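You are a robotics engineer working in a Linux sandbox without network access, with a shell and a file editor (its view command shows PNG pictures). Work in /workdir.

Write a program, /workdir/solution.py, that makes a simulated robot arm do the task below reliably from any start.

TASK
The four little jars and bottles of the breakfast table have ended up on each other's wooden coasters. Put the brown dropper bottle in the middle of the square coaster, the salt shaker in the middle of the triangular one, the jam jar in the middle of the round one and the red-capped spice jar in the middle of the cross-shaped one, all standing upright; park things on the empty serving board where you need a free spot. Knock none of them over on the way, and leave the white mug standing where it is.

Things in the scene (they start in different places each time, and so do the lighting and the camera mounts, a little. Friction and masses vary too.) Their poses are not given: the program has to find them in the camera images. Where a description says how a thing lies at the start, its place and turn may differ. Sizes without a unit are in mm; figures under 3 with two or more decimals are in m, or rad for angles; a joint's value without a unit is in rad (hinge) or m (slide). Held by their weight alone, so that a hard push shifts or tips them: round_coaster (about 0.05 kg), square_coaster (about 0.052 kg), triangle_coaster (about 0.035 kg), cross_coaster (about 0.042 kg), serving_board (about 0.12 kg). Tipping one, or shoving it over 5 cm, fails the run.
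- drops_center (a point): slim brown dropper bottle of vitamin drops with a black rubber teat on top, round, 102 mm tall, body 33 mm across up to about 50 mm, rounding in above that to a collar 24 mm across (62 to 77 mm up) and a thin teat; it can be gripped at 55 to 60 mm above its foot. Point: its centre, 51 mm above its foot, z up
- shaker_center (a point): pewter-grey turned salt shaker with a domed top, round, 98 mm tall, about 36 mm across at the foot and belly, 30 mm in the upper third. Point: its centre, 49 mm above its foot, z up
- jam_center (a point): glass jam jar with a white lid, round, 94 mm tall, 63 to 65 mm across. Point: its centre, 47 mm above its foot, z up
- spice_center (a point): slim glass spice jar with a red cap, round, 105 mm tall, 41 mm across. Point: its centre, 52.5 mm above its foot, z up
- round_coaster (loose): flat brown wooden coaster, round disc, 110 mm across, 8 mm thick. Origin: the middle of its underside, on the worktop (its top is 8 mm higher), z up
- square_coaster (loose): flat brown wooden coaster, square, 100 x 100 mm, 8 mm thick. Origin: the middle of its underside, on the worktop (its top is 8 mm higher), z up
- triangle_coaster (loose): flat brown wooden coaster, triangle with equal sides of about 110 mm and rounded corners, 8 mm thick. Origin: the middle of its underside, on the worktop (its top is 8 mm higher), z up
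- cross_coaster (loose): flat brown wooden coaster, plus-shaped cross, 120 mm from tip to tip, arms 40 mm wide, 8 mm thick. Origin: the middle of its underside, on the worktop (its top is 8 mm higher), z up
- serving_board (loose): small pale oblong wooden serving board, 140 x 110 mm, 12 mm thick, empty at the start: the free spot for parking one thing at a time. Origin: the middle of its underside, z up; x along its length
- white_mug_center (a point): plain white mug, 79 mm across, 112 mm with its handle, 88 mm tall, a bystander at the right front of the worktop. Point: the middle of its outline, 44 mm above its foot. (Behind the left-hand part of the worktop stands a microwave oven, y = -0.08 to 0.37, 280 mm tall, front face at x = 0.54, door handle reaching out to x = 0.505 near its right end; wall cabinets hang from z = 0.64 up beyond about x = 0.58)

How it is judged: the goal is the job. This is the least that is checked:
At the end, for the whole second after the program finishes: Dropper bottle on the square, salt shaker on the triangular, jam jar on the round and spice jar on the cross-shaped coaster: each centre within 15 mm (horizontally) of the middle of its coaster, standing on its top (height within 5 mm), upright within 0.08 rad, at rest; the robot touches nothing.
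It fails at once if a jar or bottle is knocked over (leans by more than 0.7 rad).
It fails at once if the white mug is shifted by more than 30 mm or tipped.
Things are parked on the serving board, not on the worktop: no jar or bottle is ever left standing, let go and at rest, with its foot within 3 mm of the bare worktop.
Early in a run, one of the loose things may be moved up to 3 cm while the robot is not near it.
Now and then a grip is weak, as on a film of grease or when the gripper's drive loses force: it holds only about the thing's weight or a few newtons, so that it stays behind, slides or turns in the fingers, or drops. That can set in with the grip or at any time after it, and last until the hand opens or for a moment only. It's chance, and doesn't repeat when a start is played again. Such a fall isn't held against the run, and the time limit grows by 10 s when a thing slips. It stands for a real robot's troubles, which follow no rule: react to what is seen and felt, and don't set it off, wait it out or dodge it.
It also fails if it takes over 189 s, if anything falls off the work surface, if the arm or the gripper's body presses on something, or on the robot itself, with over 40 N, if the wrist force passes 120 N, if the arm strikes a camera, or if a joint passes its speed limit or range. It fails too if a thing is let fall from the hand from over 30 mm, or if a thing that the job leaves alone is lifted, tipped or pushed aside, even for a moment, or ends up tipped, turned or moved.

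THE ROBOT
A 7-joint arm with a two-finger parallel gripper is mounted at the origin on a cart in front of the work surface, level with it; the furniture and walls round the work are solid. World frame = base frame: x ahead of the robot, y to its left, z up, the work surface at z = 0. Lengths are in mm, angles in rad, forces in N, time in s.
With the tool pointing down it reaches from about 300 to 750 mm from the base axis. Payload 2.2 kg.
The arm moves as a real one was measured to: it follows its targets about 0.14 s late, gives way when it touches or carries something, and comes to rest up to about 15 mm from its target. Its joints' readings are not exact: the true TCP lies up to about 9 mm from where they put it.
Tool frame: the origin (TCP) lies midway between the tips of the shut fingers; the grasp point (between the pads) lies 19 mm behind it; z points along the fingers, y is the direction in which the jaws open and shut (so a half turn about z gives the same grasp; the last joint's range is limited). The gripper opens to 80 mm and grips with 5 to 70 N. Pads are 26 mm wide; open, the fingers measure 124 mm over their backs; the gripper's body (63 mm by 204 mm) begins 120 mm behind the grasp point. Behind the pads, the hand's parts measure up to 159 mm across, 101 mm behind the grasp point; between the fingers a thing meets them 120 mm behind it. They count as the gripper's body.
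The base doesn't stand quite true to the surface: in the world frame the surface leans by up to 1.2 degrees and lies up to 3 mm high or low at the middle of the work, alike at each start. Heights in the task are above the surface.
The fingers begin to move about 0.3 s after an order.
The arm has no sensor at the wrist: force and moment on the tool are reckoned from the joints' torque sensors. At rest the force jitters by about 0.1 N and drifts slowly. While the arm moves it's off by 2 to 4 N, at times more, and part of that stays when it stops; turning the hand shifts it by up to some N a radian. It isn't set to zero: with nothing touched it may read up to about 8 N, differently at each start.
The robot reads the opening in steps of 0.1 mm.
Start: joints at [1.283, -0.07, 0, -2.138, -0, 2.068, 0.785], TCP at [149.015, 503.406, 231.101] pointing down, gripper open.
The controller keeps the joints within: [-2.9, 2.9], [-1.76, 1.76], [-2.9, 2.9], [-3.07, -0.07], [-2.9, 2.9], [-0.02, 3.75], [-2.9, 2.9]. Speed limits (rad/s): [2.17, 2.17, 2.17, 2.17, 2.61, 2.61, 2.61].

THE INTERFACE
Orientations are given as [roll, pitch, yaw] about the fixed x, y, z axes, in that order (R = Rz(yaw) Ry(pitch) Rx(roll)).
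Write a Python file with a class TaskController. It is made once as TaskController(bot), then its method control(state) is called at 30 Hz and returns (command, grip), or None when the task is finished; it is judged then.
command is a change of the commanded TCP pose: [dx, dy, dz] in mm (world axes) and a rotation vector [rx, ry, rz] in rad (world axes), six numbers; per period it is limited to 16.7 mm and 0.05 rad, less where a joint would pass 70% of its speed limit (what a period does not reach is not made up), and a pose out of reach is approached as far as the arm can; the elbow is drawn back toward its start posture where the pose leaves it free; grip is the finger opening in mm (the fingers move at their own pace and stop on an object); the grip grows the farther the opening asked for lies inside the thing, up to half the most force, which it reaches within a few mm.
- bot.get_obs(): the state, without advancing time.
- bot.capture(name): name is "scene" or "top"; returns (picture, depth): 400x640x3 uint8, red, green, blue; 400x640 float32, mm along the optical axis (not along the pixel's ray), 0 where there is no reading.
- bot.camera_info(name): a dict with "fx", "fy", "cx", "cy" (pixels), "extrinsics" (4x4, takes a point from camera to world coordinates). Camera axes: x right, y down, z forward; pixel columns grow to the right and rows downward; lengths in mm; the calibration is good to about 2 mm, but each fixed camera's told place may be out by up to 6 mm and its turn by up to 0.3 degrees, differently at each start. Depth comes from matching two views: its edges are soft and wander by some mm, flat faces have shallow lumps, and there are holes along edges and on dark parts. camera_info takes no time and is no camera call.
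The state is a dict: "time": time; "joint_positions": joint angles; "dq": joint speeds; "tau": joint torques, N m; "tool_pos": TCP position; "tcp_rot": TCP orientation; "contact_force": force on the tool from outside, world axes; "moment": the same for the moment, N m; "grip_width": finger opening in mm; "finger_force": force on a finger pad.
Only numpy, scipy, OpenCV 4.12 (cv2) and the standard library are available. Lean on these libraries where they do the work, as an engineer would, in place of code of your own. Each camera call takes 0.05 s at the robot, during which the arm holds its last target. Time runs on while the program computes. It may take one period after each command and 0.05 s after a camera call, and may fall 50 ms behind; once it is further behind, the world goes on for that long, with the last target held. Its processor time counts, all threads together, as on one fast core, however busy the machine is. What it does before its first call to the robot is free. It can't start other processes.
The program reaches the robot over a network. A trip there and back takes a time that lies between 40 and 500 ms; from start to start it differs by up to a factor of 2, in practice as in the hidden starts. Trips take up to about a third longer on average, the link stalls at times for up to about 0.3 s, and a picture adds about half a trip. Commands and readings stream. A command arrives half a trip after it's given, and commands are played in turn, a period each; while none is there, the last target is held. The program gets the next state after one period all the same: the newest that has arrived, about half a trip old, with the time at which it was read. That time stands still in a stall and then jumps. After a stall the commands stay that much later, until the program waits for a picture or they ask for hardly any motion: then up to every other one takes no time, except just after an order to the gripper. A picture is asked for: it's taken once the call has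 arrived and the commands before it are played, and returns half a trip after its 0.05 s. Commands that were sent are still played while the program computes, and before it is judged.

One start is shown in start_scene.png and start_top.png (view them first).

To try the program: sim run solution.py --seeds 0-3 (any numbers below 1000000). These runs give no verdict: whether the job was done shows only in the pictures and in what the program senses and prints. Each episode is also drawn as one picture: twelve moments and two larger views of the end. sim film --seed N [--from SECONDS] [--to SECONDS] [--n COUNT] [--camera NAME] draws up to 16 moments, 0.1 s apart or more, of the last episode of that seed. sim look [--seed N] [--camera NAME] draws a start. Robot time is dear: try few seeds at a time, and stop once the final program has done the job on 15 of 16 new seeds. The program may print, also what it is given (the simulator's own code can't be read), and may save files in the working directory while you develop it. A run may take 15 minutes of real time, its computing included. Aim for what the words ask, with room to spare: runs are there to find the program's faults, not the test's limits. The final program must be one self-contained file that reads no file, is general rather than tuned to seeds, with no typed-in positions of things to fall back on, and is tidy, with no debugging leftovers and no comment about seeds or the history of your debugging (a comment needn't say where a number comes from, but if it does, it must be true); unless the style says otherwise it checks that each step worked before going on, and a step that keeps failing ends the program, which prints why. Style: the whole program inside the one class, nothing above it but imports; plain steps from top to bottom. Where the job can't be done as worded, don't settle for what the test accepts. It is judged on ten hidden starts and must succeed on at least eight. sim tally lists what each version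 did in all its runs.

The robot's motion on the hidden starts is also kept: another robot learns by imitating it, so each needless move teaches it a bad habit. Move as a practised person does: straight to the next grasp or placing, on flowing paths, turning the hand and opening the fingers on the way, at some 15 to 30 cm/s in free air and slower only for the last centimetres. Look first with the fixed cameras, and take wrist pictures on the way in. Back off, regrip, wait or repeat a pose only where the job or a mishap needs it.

View /workdir/start_scene.png

View /workdir/start_top.png

```bash
cd /workdir; ls -la; sim --help; sim run --help; sim look --help; sim film --help; python3 -c "import numpy,scipy,cv2;print(numpy.__version__,scipy.__version__,cv2.__version__)"; nproc
```

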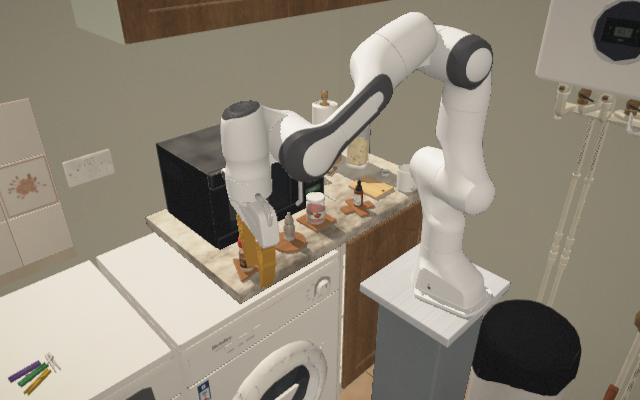

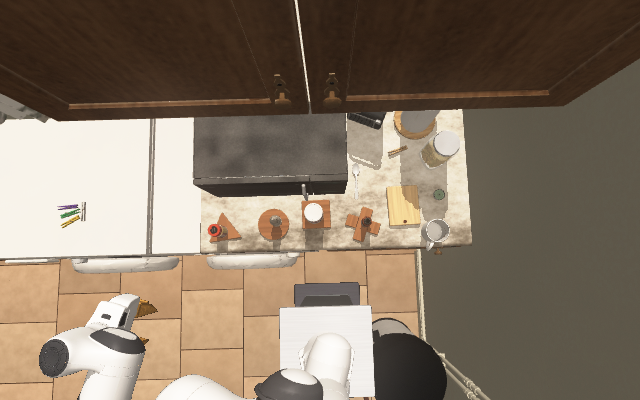

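```text
total 636
drwxr-xr-x  3 agent agent   4096 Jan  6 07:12 .
drwxr-xr-x 23 root  root    4096 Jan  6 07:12 ..
drwxr-xr-x  2 agent agent   4096 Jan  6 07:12 pics
-rw-r--r--  1 agent agent 345132 Jan  1  1970 start_scene.png
-rw-r--r--  1 agent agent 290654 Jan  1  1970 start_top.png
usage: sim [-h] {run,look,film,tally} ...

positional arguments:
  {run,look,film,tally}

options:
  -h, --help            show this help message and exit
usage: sim run [-h] [--seeds SEEDS] [--film] program

positional arguments:
  program

options:
  -h, --help     show this help message and exit
  --seeds SEEDS
  --film
usage: sim look [-h] [--seed SEED] [--camera CAMERA]

options:
  -h, --help       show this help message and exit
  --seed SEED
  --camera CAMERA
usage: sim film [-h] [--seed SEED] [--from START] [--to STOP] [--n N]
                [--camera CAMERA]

options:
  -h, --help       show this help message and exit
  --seed SEED
  --from START
  --to STOP
  --n N
  --camera CAMERA
2.3.5 1.16.1 4.12.0
4
```

```bash
cd /workdir; mkdir -p data; cat > grab.py <<'E'
import numpy as np, pickle, time, os
class TaskController:
    def __init__(s, bot):
        s.bot=bot
        d={'obs':bot.get_obs()}
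        for k in range(2):
          for n in ('top','scene'):
            d[n+str(k)]=bot.capture(n); d[n+'_info']=bot.camera_info(n)
            print(bot.get_obs()['time'])
        print(d['obs'], d['top_info'], d['scene_info'])
        i=len(os.listdir('/workdir/data'))
        pickle.dump(d,open('/workdir/data/g%d_%d.pkl'%(i,int(abs(d['top_info']['extrinsics'][0][3])*100)),'wb'))
    def control(s, st):
        return None
E
time sim run grab.py --seeds 0-5; ls data pics
```

```text
seed 0: ran (2.63 s)
  peaks (forces smoothed over 0.04 s; joint_speed as a share of its limit): {'wrist_N': 0.03, 'joint_speed': 0.0}
  printed:
    0.2417
    0.5667
    0.9083
    1.2333
    {'time': 0.0, 'joint_positions': array([ 1.28299513e+00, -6.94869399e-02, -1.11747056e-03, -2.13750735e+00,
           -3.27381871e-08,  2.06789838e+00,  7.85009245e-01]), 'dq': array([-0.00265763, -0.00068915, -0.00222262, -0.00023261,  0.00099318,
            0.0039159 ,  0.00043347]), 'tau': array([  0.5812569 , -28.13053745,   0.59844252,  22.94778928,
             0.83552317,   2.19431849,  -0.0935113 ]), 'tool_pos': array([149.62190763, 503.41096814, 231.00155404]), 'tcp_rot': array([-3.14151510e+00,  1.22072366e-04,  1.28187113e+00]), 'contact_force': array([ 1.58864783,  0.99788654, -1.54033831]), 'moment': array([ 0.12955244, -0.33738422, -0.08507602]), 'finger_force': 0.0, 'grip_width': 80.497} {'fx': 392.9264827187615, 'fy': 392.9264827187615, 'cx': 326.50502333228684, 'cy': 203.48461382330007, 'extrinsics': array([[ 2.76478093e-03, -9.93551921e-01,  1.13344328e-01,
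             3.73053487e+02],
           [-9.99867651e-01, -4.56380157e-03, -1.56157685e-02,
             7.14287009e+00],
           [ 1.60323578e-02, -1.13286153e-01, -9.93433043e-01,
             1.37487784e+03],
           [ 0.00000000e+00,  0.00000000e+00,  0.00000000e+00,
             1.00000000e+00]])} {'fx': 492.49242904753623, 'fy': 492.49242904753623, 'cx': 321.6263738619125, 'cy': 194.7321269920687, 'extrinsics': array([[-7.20106196e-01, -3.48056449e-01,  6.00253093e-01,
            -5.33655578e+02],
           [-6.93849993e-01,  3.66683651e-01, -6.19770350e-01,
             1.00785251e+03],
           [-4.38792863e-03, -8.62786073e-01, -5.05550134e-01,
             9.21059058e+02],
           [ 0.00000000e+00,  0.00000000e+00,  0.00000000e+00,
             1.00000000e+00]])}
seed 1: ran (2.34 s)
  peaks (forces smoothed over 0.04 s; joint_speed as a share of its limit): {'wrist_N': 0.03, 'joint_speed': 0.0}
  printed:
    0.2
    0.45
    0.7167
    0.975
    {'time': 0.0, 'joint_positions': array([ 1.28300105e+00, -6.94815135e-02, -1.12572798e-03, -2.13751325e+00,
            1.63988482e-06,  2.06791405e+00,  7.84997541e-01]), 'dq': array([-0.00227734,  0.00027666,  0.00273906,  0.0020172 ,  0.00131962,
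            0.00194187,  0.00117853]), 'tau': array([  0.08411315, -27.44161107,   0.12704341,  23.63252537,
             0.56396278,   2.84269269,  -0.09227462]), 'tool_pos': array([149.623171  , 503.41251725, 230.99734206]), 'tcp_rot': array([-3.14151306e+00,  1.17730772e-04,  1.28187972e+00]), 'contact_force': array([-0.41927989, -2.4168539 , -0.43673879]), 'moment': array([-0.0909525 ,  0.02309773, -0.07763685]), 'finger_force': 0.0, 'grip_width': 80.497} {'fx': 392.9264827187615, 'fy': 392.9264827187615, 'cx': 326.50502333228684, 'cy': 203.48461382330007, 'extrinsics': array([[-1.90669496e-02, -9.95861961e-01,  8.88560979e-02,
             3.72771770e+02],
           [-9.99637434e-01,  1.72981326e-02, -2.06343106e-02,
            -3.60993950e+00],
           [ 1.90118805e-02, -8.92173151e-02, -9.95830718e-01,
             1.37054880e+03],
           [ 0.00000000e+00,  0.00000000e+00,  0.00000000e+00,
             1.00000000e+00]])} {'fx': 492.49242904753623, 'fy': 492.49242904753623, 'cx': 321.6263738619125, 'cy': 194.7321269920687, 'extrinsics': array([[-6.96887114e-01, -3.70946585e-01,  6.13797182e-01,
            -5.17452482e+02],
           [-7.17038924e-01,  3.43353891e-01, -6.06599775e-01,
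             1.02627170e+03],
           [ 1.42664643e-02, -8.62848038e-01, -5.05262043e-01,
             9.23255508e+02],
           [ 0.00000000e+00,  0.00000000e+00,  0.00000000e+00,
             1.00000000e+00]])}
seed 2: ran (2.23 s)
  peaks (forces smoothed over 0.04 s; joint_speed as a share of its limit): {'wrist_N': 0.03, 'joint_speed': 0.0}
  printed:
    0.175
    0.4083
    0.6333
    0.8667
    {'time': 0.0, 'joint_positions': array([ 1.28300902e+00, -6.94813109e-02, -1.12191981e-03, -2.13750791e+00,
           -4.80207222e-06,  2.06791880e+00,  7.85001487e-01]), 'dq': array([ 0.00156416,  0.00131428,  0.00148969, -0.00212855,  0.00099858,
            0.00061491,  0.00037464]), 'tau': array([ -0.27934197, -28.31555853,  -0.27522396,  23.50262637,
             0.45812515,   2.55694105,  -0.03131693]), 'tool_pos': array([149.61976893, 503.41741152, 231.00013639]), 'tcp_rot': array([-3.14151898e+00,  1.07841340e-04,  1.28189062e+00]), 'contact_force': array([-0.13715595,  0.28396227, -1.71189609]), 'moment': array([0.03829306, 0.12108758, 0.01394096]), 'finger_force': 0.0, 'grip_width': 80.497} {'fx': 392.9264827187615, 'fy': 392.9264827187615, 'cx': 326.50502333228684, 'cy': 203.48461382330007, 'extrinsics': array([[-2.92444302e-02, -9.93531509e-01,  1.09726498e-01,
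             3.59425189e+02],
           [-9.99539906e-01,  2.81831321e-02, -1.12110132e-02,
            -1.07249106e+01],
           [ 8.04605852e-03, -1.10003873e-01, -9.93898591e-01,
             1.39969914e+03],
           [ 0.00000000e+00,  0.00000000e+00,  0.00000000e+00,
             1.00000000e+00]])} {'fx': 492.49242904753623, 'fy': 492.49242904753623, 'cx': 321.6263738619125, 'cy': 194.7321269920687, 'extrinsics': array([[-7.00778396e-01, -3.74850114e-01,  6.06957191e-01,
            -5.38207121e+02],
           [-7.13085765e-01,  3.43683943e-01, -6.11056495e-01,
             1.00767431e+03],
           [ 2.04531563e-02, -8.61027723e-01, -5.08146563e-01,
             9.29715200e+02],
           [ 0.00000000e+00,  0.00000000e+00,  0.00000000e+00,
             1.00000000e+00]])}
seed 3: ran (2.28 s)
  peaks (forces smoothed over 0.04 s; joint_speed as a share of its limit): {'wrist_N': 0.03, 'joint_speed': 0.0}
  printed:
    0.1833
    0.425
    0.6667
    0.9083
    {'time': 0.0, 'joint_positions': array([ 1.28300327e+00, -6.94823762e-02, -1.12783371e-03, -2.13750858e+00,
            9.60898582e-06,  2.06791093e+00,  7.85003354e-01]), 'dq': array([ 2.06664909e-04,  1.82754233e-03, -5.82040572e-04, -1.52303880e-03,
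           -2.61370191e-04, -1.61451632e-03,  3.54944522e-05]), 'tau': array([ 2.13414106e-01, -2.63077559e+01,  1.93462058e-01,  2.13950446e+01,
            6.40839868e-01,  1.99629886e+00, -1.98872196e-02]), 'tool_pos': array([149.62162695, 503.41411158, 230.99969087]), 'tcp_rot': array([-3.14150591e+00,  1.15320171e-04,  1.28187023e+00]), 'contact_force': array([0.91657483, 0.9668243 , 1.98121716]), 'moment': array([ 0.13111393, -0.09990651, -0.01922724]), 'finger_force': 0.0, 'grip_width': 80.497} {'fx': 392.9264827187615, 'fy': 392.9264827187615, 'cx': 326.50502333228684, 'cy': 203.48461382330007, 'extrinsics': array([[-1.24073964e-02, -9.95273242e-01,  9.63183764e-02,
             3.74607380e+02],
           [-9.99870264e-01,  1.13595271e-02, -1.14199733e-02,
            -1.12241680e+01],
           [ 1.02718626e-02, -9.64475726e-02, -9.95285062e-01,
             1.39442248e+03],
           [ 0.00000000e+00,  0.00000000e+00,  0.00000000e+00,
             1.00000000e+00]])} {'fx': 492.49242904753623, 'fy': 492.49242904753623, 'cx': 321.6263738619125, 'cy': 194.7321269920687, 'extrinsics': array([[-6.89345967e-01, -3.88107169e-01,  6.11698426e-01,
            -5.28599980e+02],
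           [-7.23336954e-01,  3.22335975e-01, -6.10641606e-01,
             1.01940859e+03],
           [ 3.98219762e-02, -8.63407404e-01, -5.02933262e-01,
             9.33687952e+02],
           [ 0.00000000e+00,  0.00000000e+00,  0.00000000e+00,
             1.00000000e+00]])}
seed 4: ran (2.4 s)
  peaks (forces smoothed over 0.04 s; joint_speed as a share of its limit): {'wrist_N': 0.03, 'joint_speed': 0.0}
  printed:
    0.2
    0.475
    0.75
    1.025
    {'time': 0.0, 'joint_positions': array([ 1.28300244e+00, -6.94812642e-02, -1.12359181e-03, -2.13750383e+00,
            2.87501261e-06,  2.06791052e+00,  7.84990505e-01]), 'dq': array([-8.08915527e-04, -7.66965154e-04, -1.26274725e-03,  3.80734297e-04,
            7.36050810e-04, -5.53102144e-04,  2.87515757e-05]), 'tau': array([ -1.45970016, -27.76909839,  -1.45542507,  23.75050388,
            -0.10114298,   3.03711811,  -0.26359743]), 'tool_pos': array([149.62194929, 503.41586088, 231.00127822]), 'tcp_rot': array([-3.14151212e+00,  1.12086417e-04,  1.28188969e+00]), 'contact_force': array([-3.38178026, -1.16570211, -0.51546531]), 'moment': array([-0.13979008,  0.51680075, -0.19840878]), 'finger_force': 0.0, 'grip_width': 80.497} {'fx': 392.9264827187615, 'fy': 392.9264827187615, 'cx': 326.50502333228684, 'cy': 203.48461382330007, 'extrinsics': array([[-3.25990143e-02, -9.92801355e-01,  1.15250913e-01,
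             3.74917083e+02],
           [-9.99283753e-01,  3.01584627e-02, -2.28571088e-02,
            -5.45127123e+00],
           [ 1.92167782e-02, -1.15913485e-01, -9.93073401e-01,
             1.36714369e+03],
           [ 0.00000000e+00,  0.00000000e+00,  0.00000000e+00,
             1.00000000e+00]])} {'fx': 492.49242904753623, 'fy': 492.49242904753623, 'cx': 321.6263738619125, 'cy': 194.7321269920687, 'extrinsics': array([[-7.01798897e-01, -3.80518330e-01,  6.02232603e-01,
            -5.21962593e+02],
           [-7.11894985e-01,  3.43583378e-01, -6.12499790e-01,
             1.03037846e+03],
           [ 2.61502855e-02, -8.58578047e-01, -5.12015527e-01,
             9.44915804e+02],
           [ 0.00000000e+00,  0.00000000e+00,  0.00000000e+00,
             1.00000000e+00]])}
seed 5: ran (2.47 s)
  peaks (forces smoothed over 0.04 s; joint_speed as a share of its limit): {'wrist_N': 0.03, 'joint_speed': 0.0}
  printed:
    0.2167
    0.4917
    0.8
    1.0917
    {'time': 0.0, 'joint_positions': array([ 1.28300372e+00, -6.94875426e-02, -1.12513141e-03, -2.13751761e+00,
            3.99980972e-06,  2.06790308e+00,  7.84988712e-01]), 'dq': array([-0.00133257, -0.00191738,  0.00072201, -0.00027315,  0.00088495,
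           -0.00331215, -0.00147906]), 'tau': array([ -0.43869216, -27.82645079,  -0.43190925,  23.40502607,
             0.56447532,   2.82463757,   0.1282138 ]), 'tool_pos': array([149.61967705, 503.40870106, 230.99751713]), 'tcp_rot': array([-3.14151102e+00,  1.27025194e-04,  1.28189069e+00]), 'contact_force': array([-0.6267166 , -0.86259868, -0.47783984]), 'moment': array([-0.2317803 ,  0.09976243,  0.12974601]), 'finger_force': 0.0, 'grip_width': 80.497} {'fx': 392.9264827187615, 'fy': 392.9264827187615, 'cx': 326.50502333228684, 'cy': 203.48461382330007, 'extrinsics': array([[-1.96507421e-02, -9.92457818e-01,  1.21001351e-01,
             3.49732992e+02],
           [-9.99681810e-01,  1.75894374e-02, -1.80800860e-02,
            -4.84073259e+00],
           [ 1.58153770e-02, -1.21318137e-01, -9.92487674e-01,
             1.39748007e+03],
           [ 0.00000000e+00,  0.00000000e+00,  0.00000000e+00,
             1.00000000e+00]])} {'fx': 492.49242904753623, 'fy': 492.49242904753623, 'cx': 321.6263738619125, 'cy': 194.7321269920687, 'extrinsics': array([[-6.99292891e-01, -3.53709677e-01,  6.21191530e-01,
            -5.26739330e+02],
           [-7.14781496e-01,  3.35335012e-01, -6.13708271e-01,
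             1.03552678e+03],
           [ 8.76728526e-03, -8.73178042e-01, -4.87322522e-01,
             9.21844532e+02],
           [ 0.00000000e+00,  0.00000000e+00,  0.00000000e+00,
             1.00000000e+00]])}
6 run
data:
g0_37460.pkl
g1_35942.pkl
g2_37277.pkl
g3_37305.pkl
g4_37491.pkl
g5_34973.pkl

pics:

real	0m28.804s
user	0m0.053s
sys	0m0.012s
```

```bash
cd /workdir; cat > v.py <<'E'
import pickle,glob,numpy as np,cv2
fs=sorted(glob.glob('data/g*.pkl'))
T=[];S=[]
for f in fs:
    d=pickle.load(open(f,'rb'))
    im,dp=d['top0']; 
    T.append(cv2.resize(im[160:270,180:490,::-1],None,fx=3,fy=3,interpolation=cv2.INTER_CUBIC))
    im,dp=d['scene0']
    S.append(cv2.resize(im[140:310,200:450,::-1],None,fx=3,fy=3,interpolation=cv2.INTER_CUBIC))
cv2.imwrite('t.png',np.vstack([np.hstack(T[i:i+2]) for i in (0,2,4)]))
cv2.imwrite('s.png',np.vstack([np.hstack(S[i:i+2]) for i in (0,2,4)]))
E
python3 v.py; ls pics; python3 -c "import matplotlib"
```

View /workdir/t.png

View /workdir/s.png

```text
Traceback (most recent call last):
  File "<string>", line 1, in <module>
    import matplotlib
ModuleNotFoundError: No module named 'matplotlib'
```

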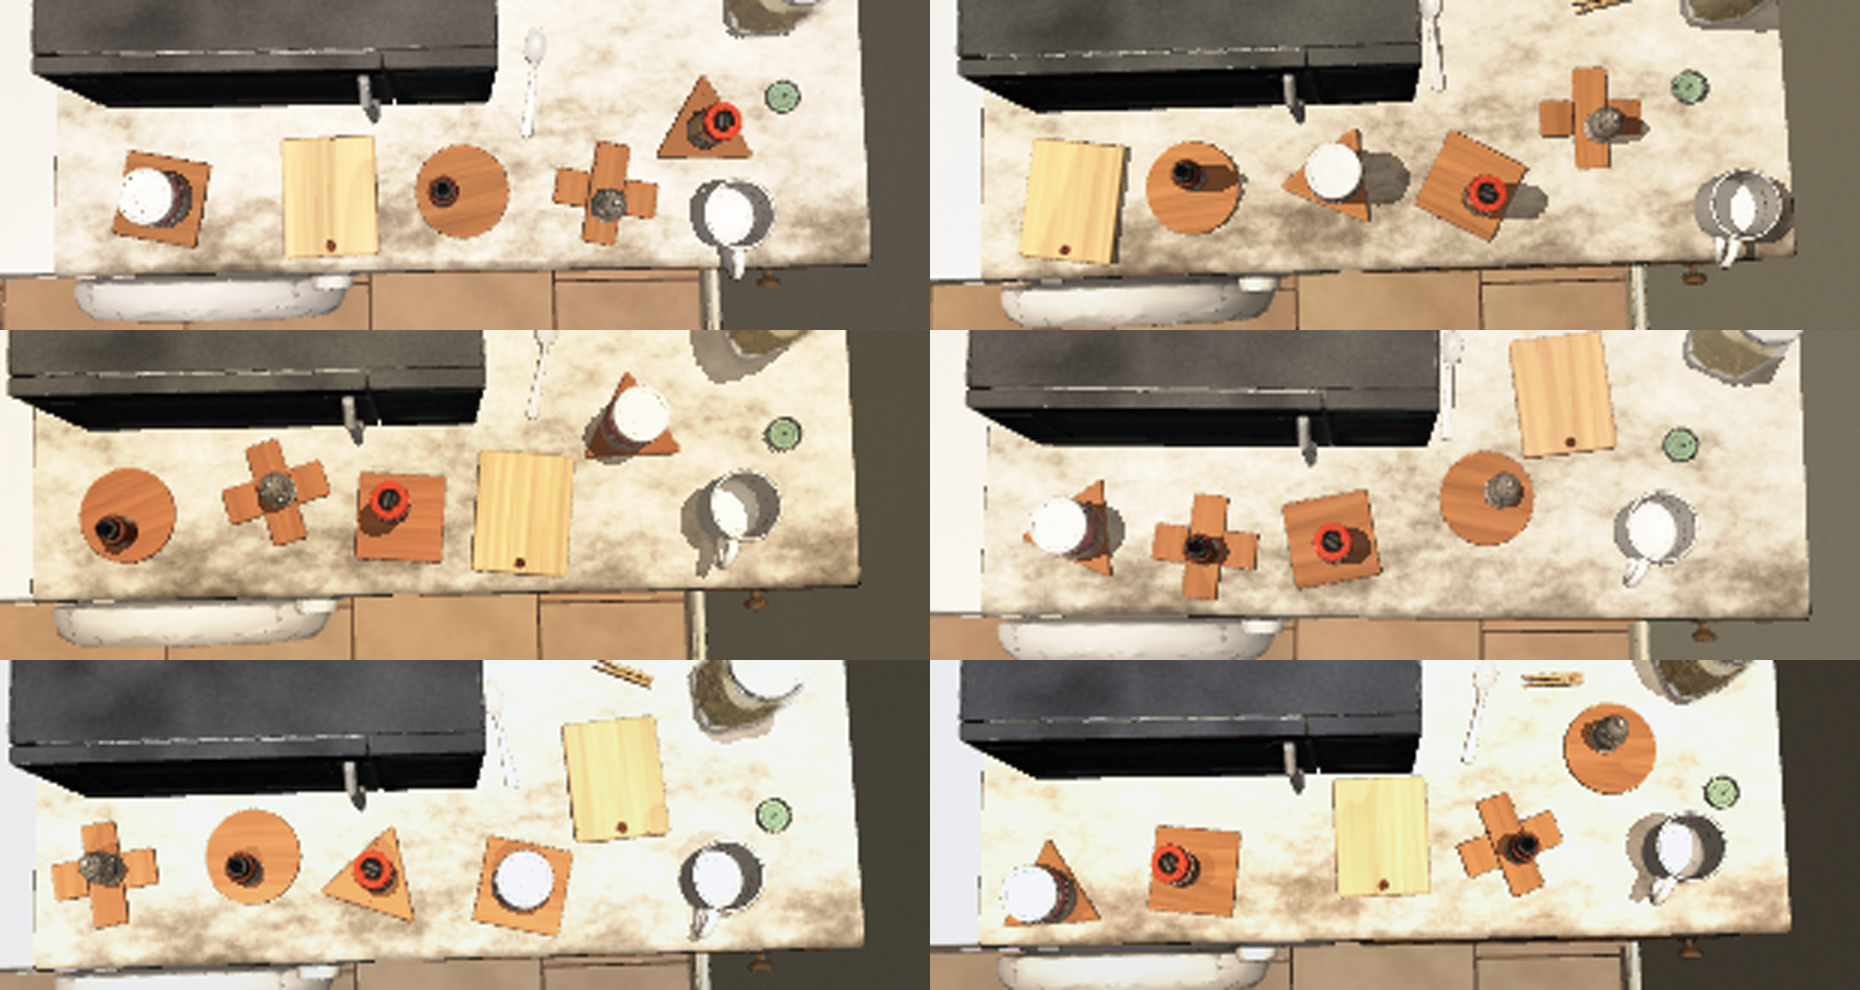

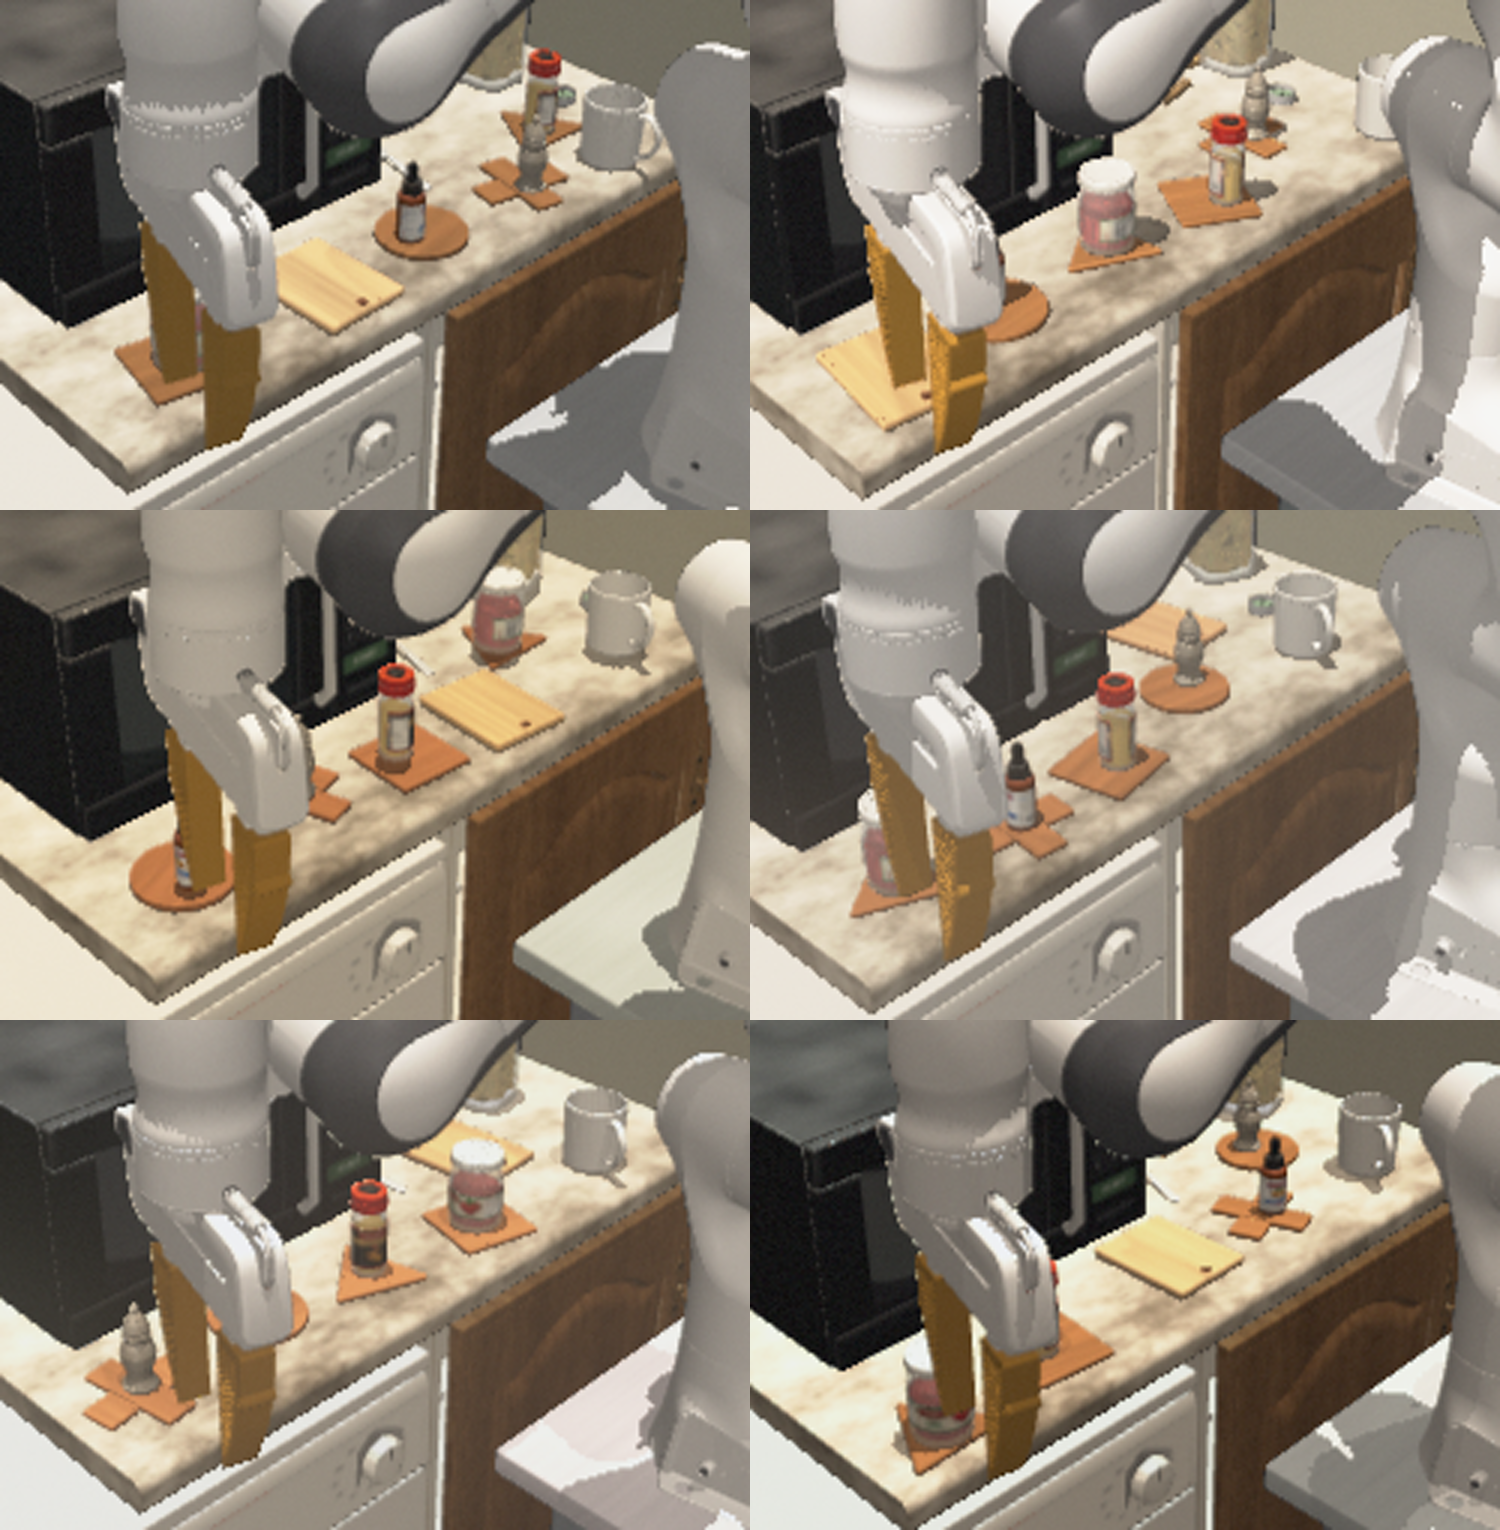

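```bash
cd /workdir; cat > v2.py <<'E'
import pickle,glob,numpy as np,cv2
fs=sorted(glob.glob('data/g*.pkl'))
def cloud(dp,ci):
    v,u=np.mgrid[:400,:640]
    P=np.stack([(u-ci['cx'])/ci['fx']*dp,(v-ci['cy'])/ci['fy']*dp,dp],-1)
    E=np.array(ci['extrinsics']); return P@E[:3,:3].T+E[:3,3]
T=[];S=[]
for f in fs:
    d=pickle.load(open(f,'rb'))
    for n,L,sl in (('top',T,np.s_[160:270,180:490]),('scene',S,np.s_[140:310,200:450])):
        im,dp=d[n+'0']; P=cloud(dp,d[n+'_info'])
        z=P[...,2]
        m=(dp>0)&(P[...,0]>370)&(P[...,0]<530)&(abs(P[...,1])<400)&(abs(z)<20)
        A=np.c_[P[m][:,0]-450,P[m][:,1],np.ones(m.sum())]; b=z[m]; w=np.ones(len(b),bool)
        for i in range(8):
            c=np.linalg.lstsq(A[w],b[w],rcond=None)[0]; r=b-A@c; w=(r<3)&(r>-6)
        print(n,c.round(4),r[w].std(), np.abs(dp-d[n+'1'][1])[m].mean())
        h=z-(c[0]*(P[...,0]-450)+c[1]*P[...,1]+c[2])
        g=np.where(h<20,(h+10)/30*128,128+(h-20)/100*127)
        g=cv2.applyColorMap(np.clip(g,0,255).astype(np.uint8),cv2.COLORMAP_TURBO); g[dp==0]=0
        L.append(cv2.resize(g[sl],None,fx=3,fy=3,interpolation=cv2.INTER_NEAREST))
cv2.imwrite('t.png',np.vstack([np.hstack(T[i:i+2]) for i in (0,2,4)]))
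cv2.imwrite('s.png',np.vstack([np.hstack(S[i:i+2]) for i in (0,2,4)]))
E
python3 v2.py
```

View /workdir/t.png

View /workdir/s.png

```text
top [-0.0159 -0.0193 -0.4837] 2.1460135254849173 7.86229
scene [-0.0118 -0.0217  6.6351] 2.0946225252557724 13.786048
top [-0.0088 -0.0102 -0.0837] 2.079071765183738 9.005838
scene [-0.0193 -0.008  -7.6384] 2.1347344117252285 24.265852
top [-0.01   -0.0107 -4.2241] 2.078392265658807 9.49674
scene [-0.0081 -0.0086 -6.8286] 2.126136471128012 15.3921
top [-0.0068 -0.0138 -1.0262] 2.090402935820591 9.2710705
scene [-1.7700e-02 -4.4000e-03 -5.2109e+00] 1.9176611181754692 18.340948
top [-0.0189 -0.0144 -3.882 ] 2.057948474335089 8.911645
scene [-0.0181 -0.0148  2.9991] 2.0168778459744043 21.229944
top [-0.0186 -0.0143 -3.3582] 2.0692827927836746 11.220566
scene [-4.9000e-03 -1.5500e-02  5.4514e+00] 2.03677285520019 16.10503
```

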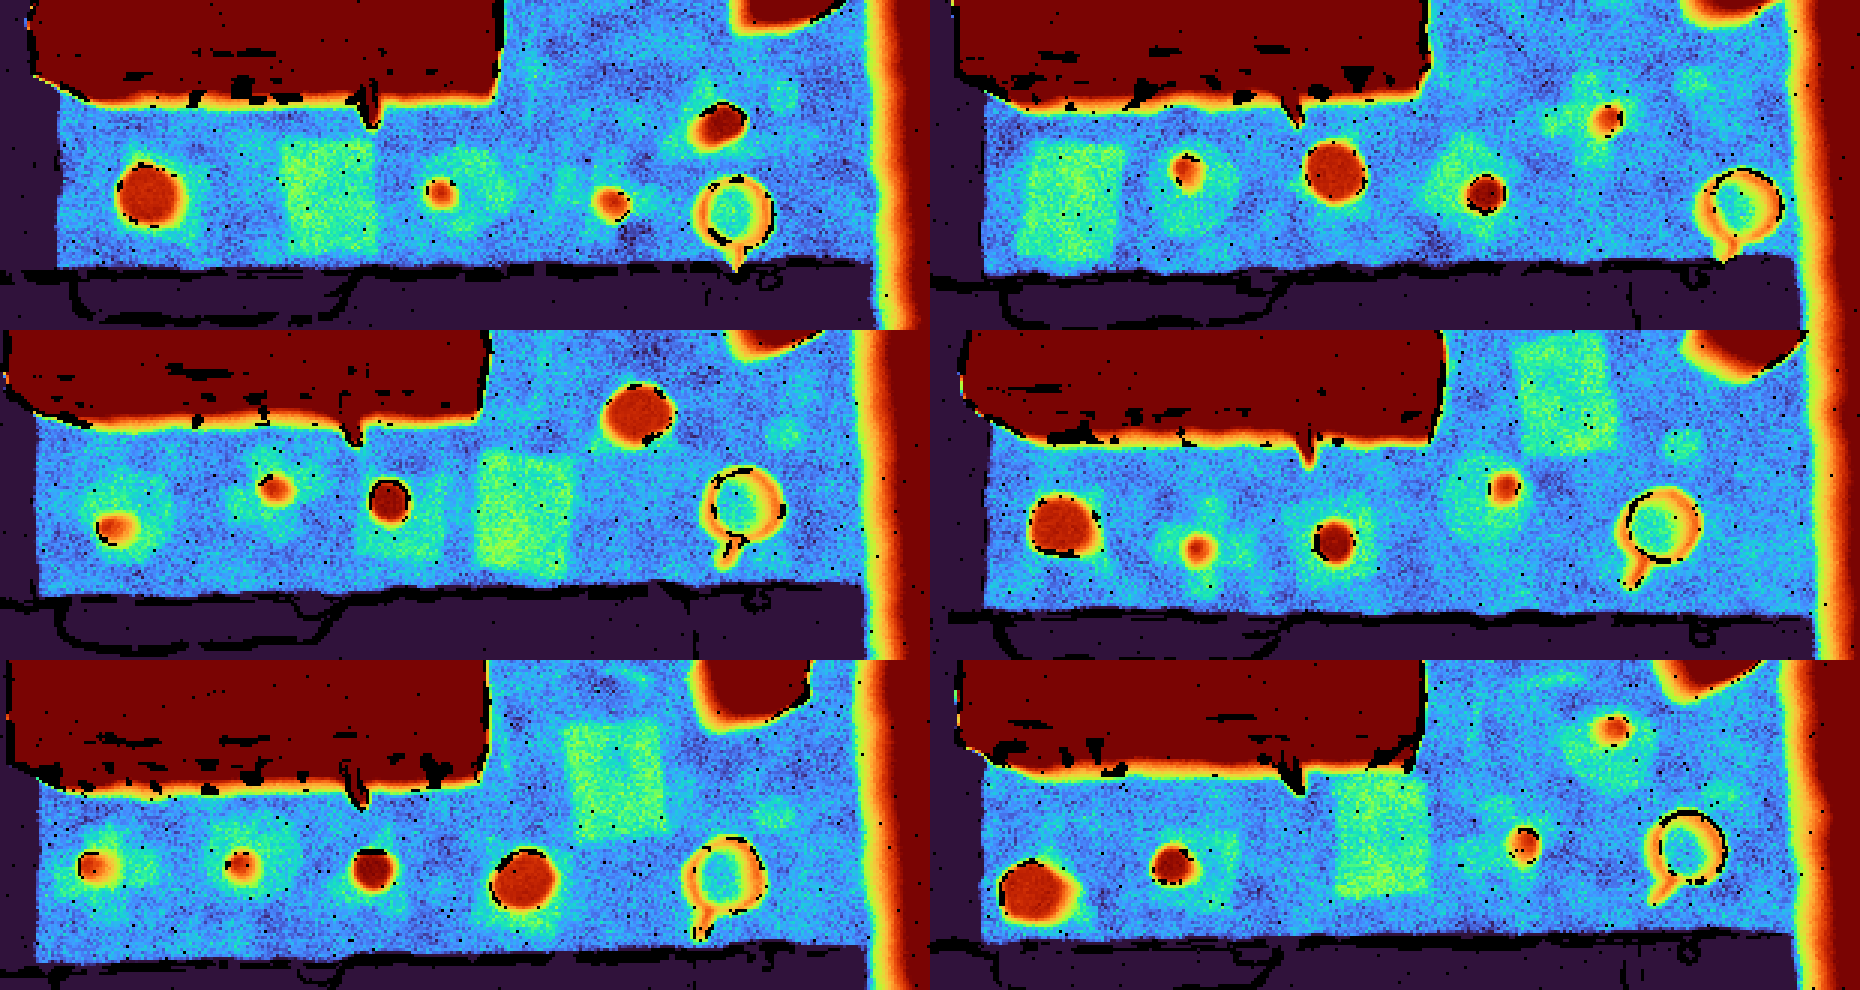

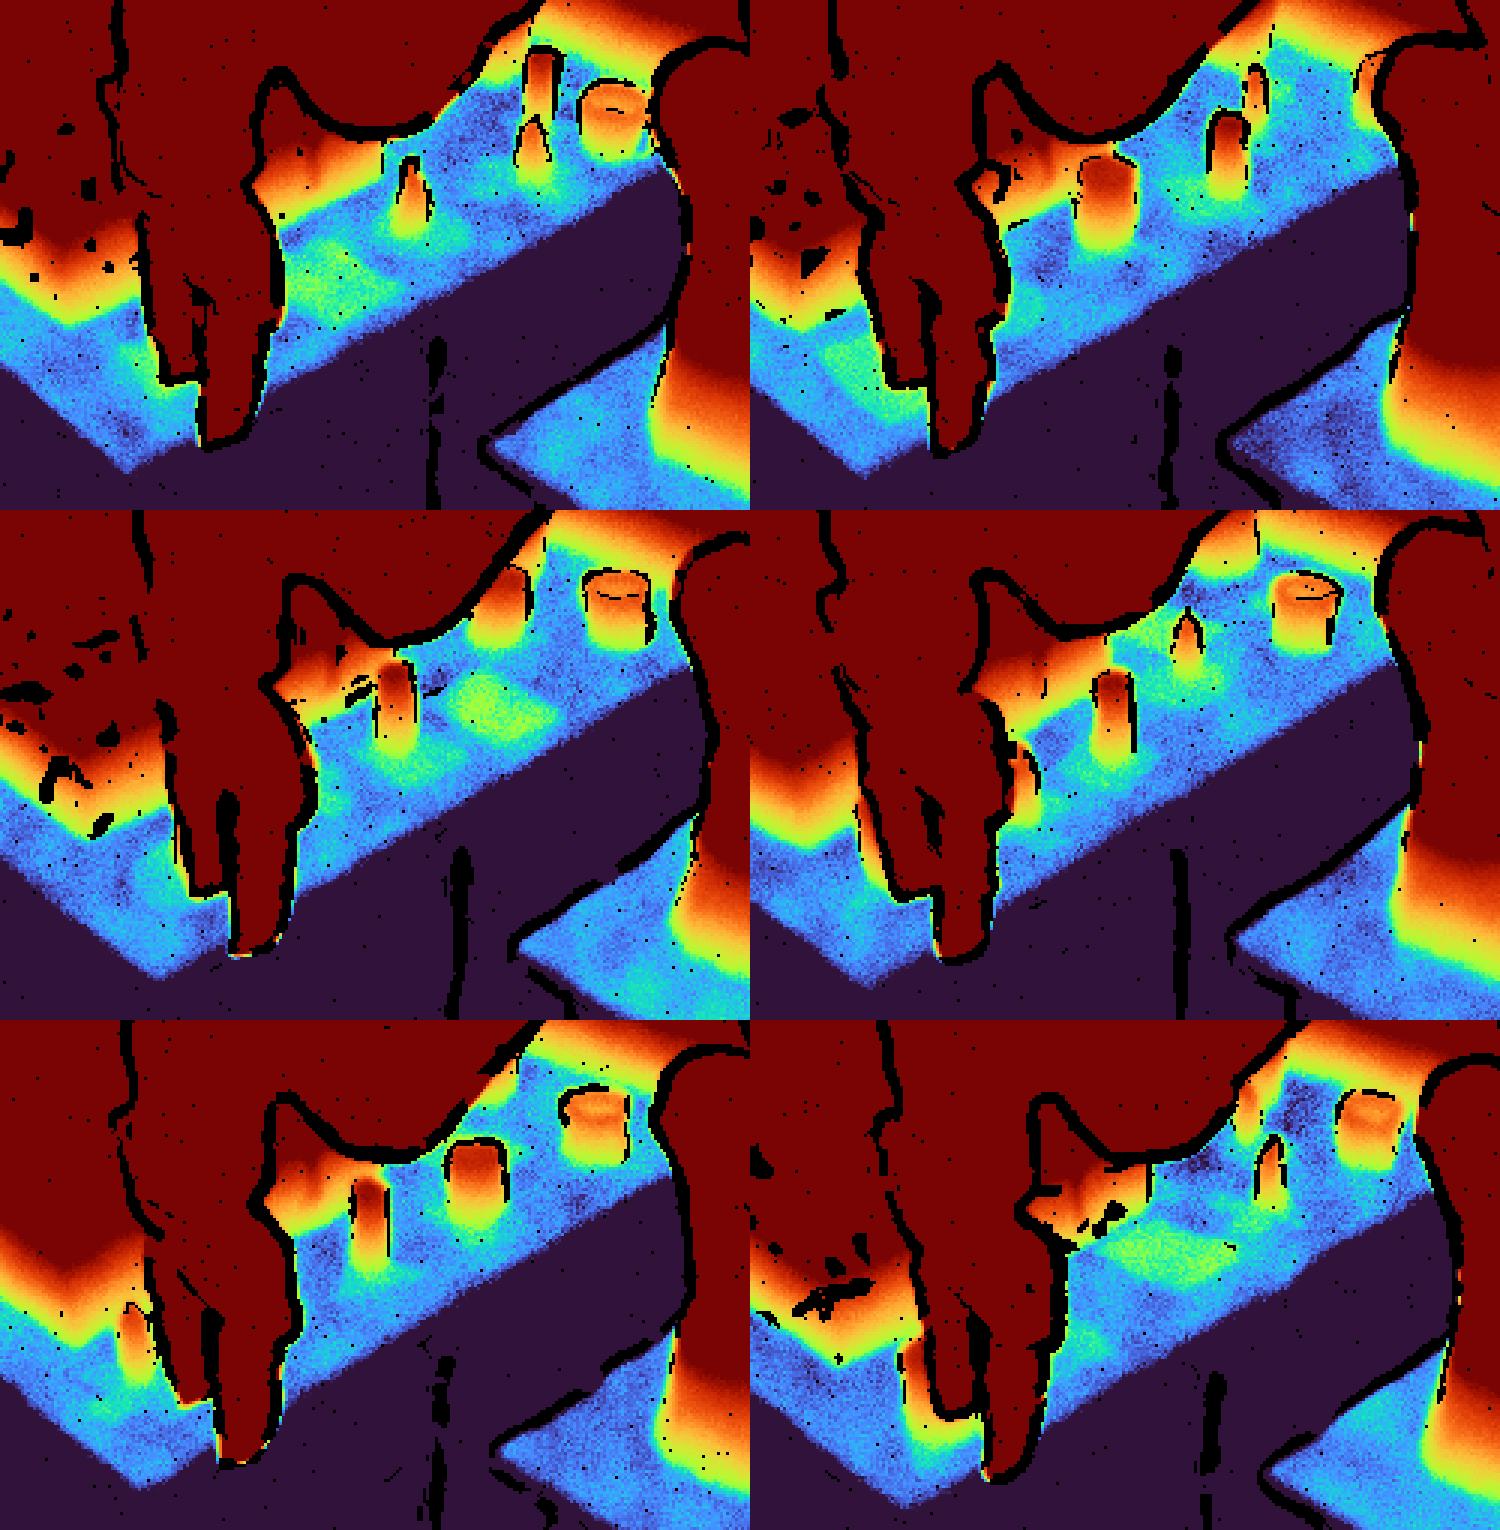

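```bash
cd /workdir; cat > ex1.py <<'E'
import numpy as np, pickle, os
from scipy.spatial.transform import Rotation as Ro
class TaskController:
    def __init__(s, bot):
        s.bot=bot; s.st=bot.get_obs(); s.p=np.array(s.st['tool_pos']); s.R=Ro.from_euler('xyz',s.st['tcp_rot']); s.g=80
        s.log=[]; s.pics=[]; s.gen=s.run()
    def control(s, st):
        s.st=st; s.log.append((s.p.copy(),s.R.as_rotvec(),s.g,st))
        return next(s.gen,None)
    def move(s,p,th,T):
        p0=s.p.copy();R0=s.R;R1=Ro.from_euler('xyz',[np.pi,-np.radians(th),0]);rv=(R1*R0.inv()).as_rotvec()
        n=int(T*30)
        for i in range(1,n+1):
            u=i/n;u=u**3*(10-15*u+6*u*u)
            q=p0+(np.array(p)-p0)*u;R=Ro.from_rotvec(rv*u)*R0
            c=np.r_[q-s.p,(R*s.R.inv()).as_rotvec()];s.p=q;s.R=R
            yield c,s.g
    def hold(s,T):
        for i in range(int(T*30)): yield np.zeros(6),s.g
    def snap(s):
        s.pics.append(dict(st=s.st,top=s.bot.capture('top'),scene=s.bot.capture('scene'),st2=s.bot.get_obs(),k=len(s.log)))
    def run(s):
        s.snap()
        for p,th,T,g in (((450,300,160),20,2.5,80),((450,150,160),20,1.3,80),((450,0,160),20,1.3,60),((450,0,160),25,.7,80),((450,-150,160),20,1.3,80),((550,-300,160),20,1.5,80),((550,-300,260),20,1,80),((550,-300,160),20,1,80),((450,-100,160),20,1.5,80),((450,150,160),20,1.8,80),((450,150,160),15,.8,80),((450,300,160),25,1.3,80)):
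            s.g=g
            yield from s.move(p,th,T); yield from s.hold(1.0); s.snap()
            print(p,(s.st['tool_pos']-s.p).round(1),np.degrees((Ro.from_euler('xyz',s.st['tcp_rot'])*s.R.inv()).as_rotvec()).round(2),s.st['joint_positions'].round(2),s.st['contact_force'].round(1))
        i={n:s.bot.camera_info(n) for n in('top','scene')}
        pickle.dump(dict(log=s.log,pics=s.pics,info=i),open('/workdir/data/e1_%d.pkl'%int(i['top']['extrinsics'][0][3]*100),'wb'))
E
time sim run ex1.py --seeds 0-1; ls data pics
```

```text
seed 0: ran (38.63 s, 0.06 s of it while the program computed)
  peaks (forces smoothed over 0.04 s; joint_speed as a share of its limit): {'wrist_N': 1.16, 'joint_speed': 0.38}
  printed:
    (450, 300, 160) [-6.  -2.1 -1.1] [-0.16  0.8   0.6 ] [ 0.74 -0.12 -0.08 -2.49 -0.42  2.61  1.76] [ 6.  -5.2  1. ]
    (450, 150, 160) [ 3.7  2.  -5.2] [-0.66  0.63 -0.41] [ 0.48 -0.3  -0.14 -2.71 -0.4   2.7   1.47] [ 7.5 -5.1  0.2]
    (450, 0, 160) [ 3.5  0.5 -5.4] [-0.49  1.04 -0.32] [ 0.26 -0.41 -0.31 -2.81 -0.3   2.74  1.01] [ 7.5 -8.3  1.5]
    (450, 0, 160) [ 3.6  3.2 -6.7] [ 0.45  1.28 -0.37] [ 0.18 -0.43 -0.24 -2.89 -0.28  2.88  1.  ] [ 9.3 -6.5  0.4]
    (450, -150, 160) [-3.1  6.2 -0.2] [ 0.42 -0.4  -0.09] [ 0.08 -0.39 -0.48 -2.77 -0.09  2.75  0.47] [ 7.4 -7.1  0.7]
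    (550, -300, 160) [-2.8  4.3 -3.4] [-0.08  0.13 -0.4 ] [-0.19  0.11 -0.35 -2.23  0.42  2.61 -0.08] [ 8.4 -7.7  1.7]
    (550, -300, 260) [ 3.6  2.8 -4.4] [ 0.17 -0.6   0.79] [-0.38 -0.01 -0.18 -2.11  0.28  2.39  0.03] [ 7.6 -5.5  1.3]
    (550, -300, 160) [-0.6  2.  -3.8] [ 0.04  0.92 -0.23] [-0.47  0.12 -0.07 -2.21  0.35  2.59 -0.02] [ 7.2 -6.5  0.2]
    (450, -100, 160) [ 2.7 -1.1 -4.5] [0.49 0.77 0.62] [-0.34 -0.36  0.11 -2.77  0.31  2.72  0.28] [ 7.7 -7.5  0.1]
    (450, 150, 160) [-3.5 -5.9 -0.1] [-0.44 -0.34  0.36] [-0.08 -0.39  0.48 -2.77  0.1   2.74  1.09] [ 9.  -6.4  2. ]
    (450, 150, 160) [-3.2 -3.3 -0.5] [ 0.17 -0.39  0.52] [ 0.1  -0.32  0.27 -2.69 -0.01  2.63  1.15] [ 7.2 -5.6  1.3]
    (450, 300, 160) [-3.5 -5.6 -0.3] [-0.21  0.19  0.4 ] [ 0.23 -0.16  0.42 -2.56 -0.49  2.72  1.85] [ 6.8 -6.1  1.9]
seed 1: ran (36.37 s, 0.12 s of it while the program computed)
  peaks (forces smoothed over 0.04 s; joint_speed as a share of its limit): {'wrist_N': 1.07, 'joint_speed': 0.38}
  printed:
    (450, 300, 160) [-6.  -2.2 -1. ] [-0.17  0.78  0.6 ] [ 0.73 -0.12 -0.08 -2.49 -0.42  2.61  1.76] [-8.5  0.7 -2.5]
    (450, 150, 160) [ 3.7  2.  -5.2] [-0.65  0.63 -0.4 ] [ 0.48 -0.3  -0.13 -2.71 -0.39  2.7   1.47] [-9.7 -0.3 -1.9]
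    (450, 0, 160) [ 3.4  0.5 -5.3] [-0.48  1.03 -0.32] [ 0.26 -0.41 -0.3  -2.81 -0.3   2.74  1.01] [-8.2 -0.9 -1. ]
    (450, 0, 160) [ 3.6  3.2 -6.7] [ 0.45  1.27 -0.37] [ 0.18 -0.43 -0.24 -2.89 -0.28  2.88  1.  ] [-7.5 -2.6 -3. ]
    (450, -150, 160) [-3.1  6.1 -0.2] [ 0.41 -0.39 -0.09] [ 0.07 -0.39 -0.48 -2.77 -0.09  2.75  0.46] [-8.5 -0.1 -2.3]
    (550, -300, 160) [-2.5  4.5 -3.5] [-0.01  0.09 -0.39] [-0.2   0.11 -0.34 -2.23  0.42  2.61 -0.08] [-8.9 -0.3 -2.3]
    (550, -300, 260) [ 3.6  2.8 -4.5] [ 0.16 -0.6   0.79] [-0.38 -0.01 -0.18 -2.11  0.28  2.39  0.03] [-9.4 -3.4 -2.7]
    (550, -300, 160) [-0.6  2.  -3.8] [ 0.04  0.91 -0.23] [-0.47  0.12 -0.07 -2.21  0.35  2.59 -0.02] [-8.1 -1.4 -1.4]
    (450, -100, 160) [ 2.6 -1.2 -4.5] [0.47 0.78 0.62] [-0.34 -0.36  0.11 -2.77  0.31  2.72  0.28] [-7.  -0.2 -1.6]
    (450, 150, 160) [-3.6 -5.6 -0.1] [-0.4  -0.3   0.37] [-0.05 -0.39  0.45 -2.77  0.07  2.74  1.11] [-6.8 -1.1 -3.4]
    (450, 150, 160) [-3.2 -3.3 -0.5] [ 0.17 -0.39  0.52] [ 0.1  -0.32  0.26 -2.69 -0.01  2.63  1.15] [-8.1 -2.5 -1.7]
    (450, 300, 160) [-3.5 -5.6 -0.4] [-0.19  0.19  0.4 ] [ 0.23 -0.16  0.42 -2.56 -0.49  2.72  1.85] [-8.4 -2.6 -2.2]
seed 0 drawn, picture: /workdir/pics/film_8_0.png
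seed 1 drawn, picture: /workdir/pics/film_8_1.png
2 run
data:
e1_37277.pkl
e1_37305.pkl
g0_37460.pkl
g1_35942.pkl
g2_37277.pkl
g3_37305.pkl
g4_37491.pkl
g5_34973.pkl

pics:
film_8_0.png
film_8_1.png

real	1m39.889s
user	0m0.040s
sys	0m0.029s
```

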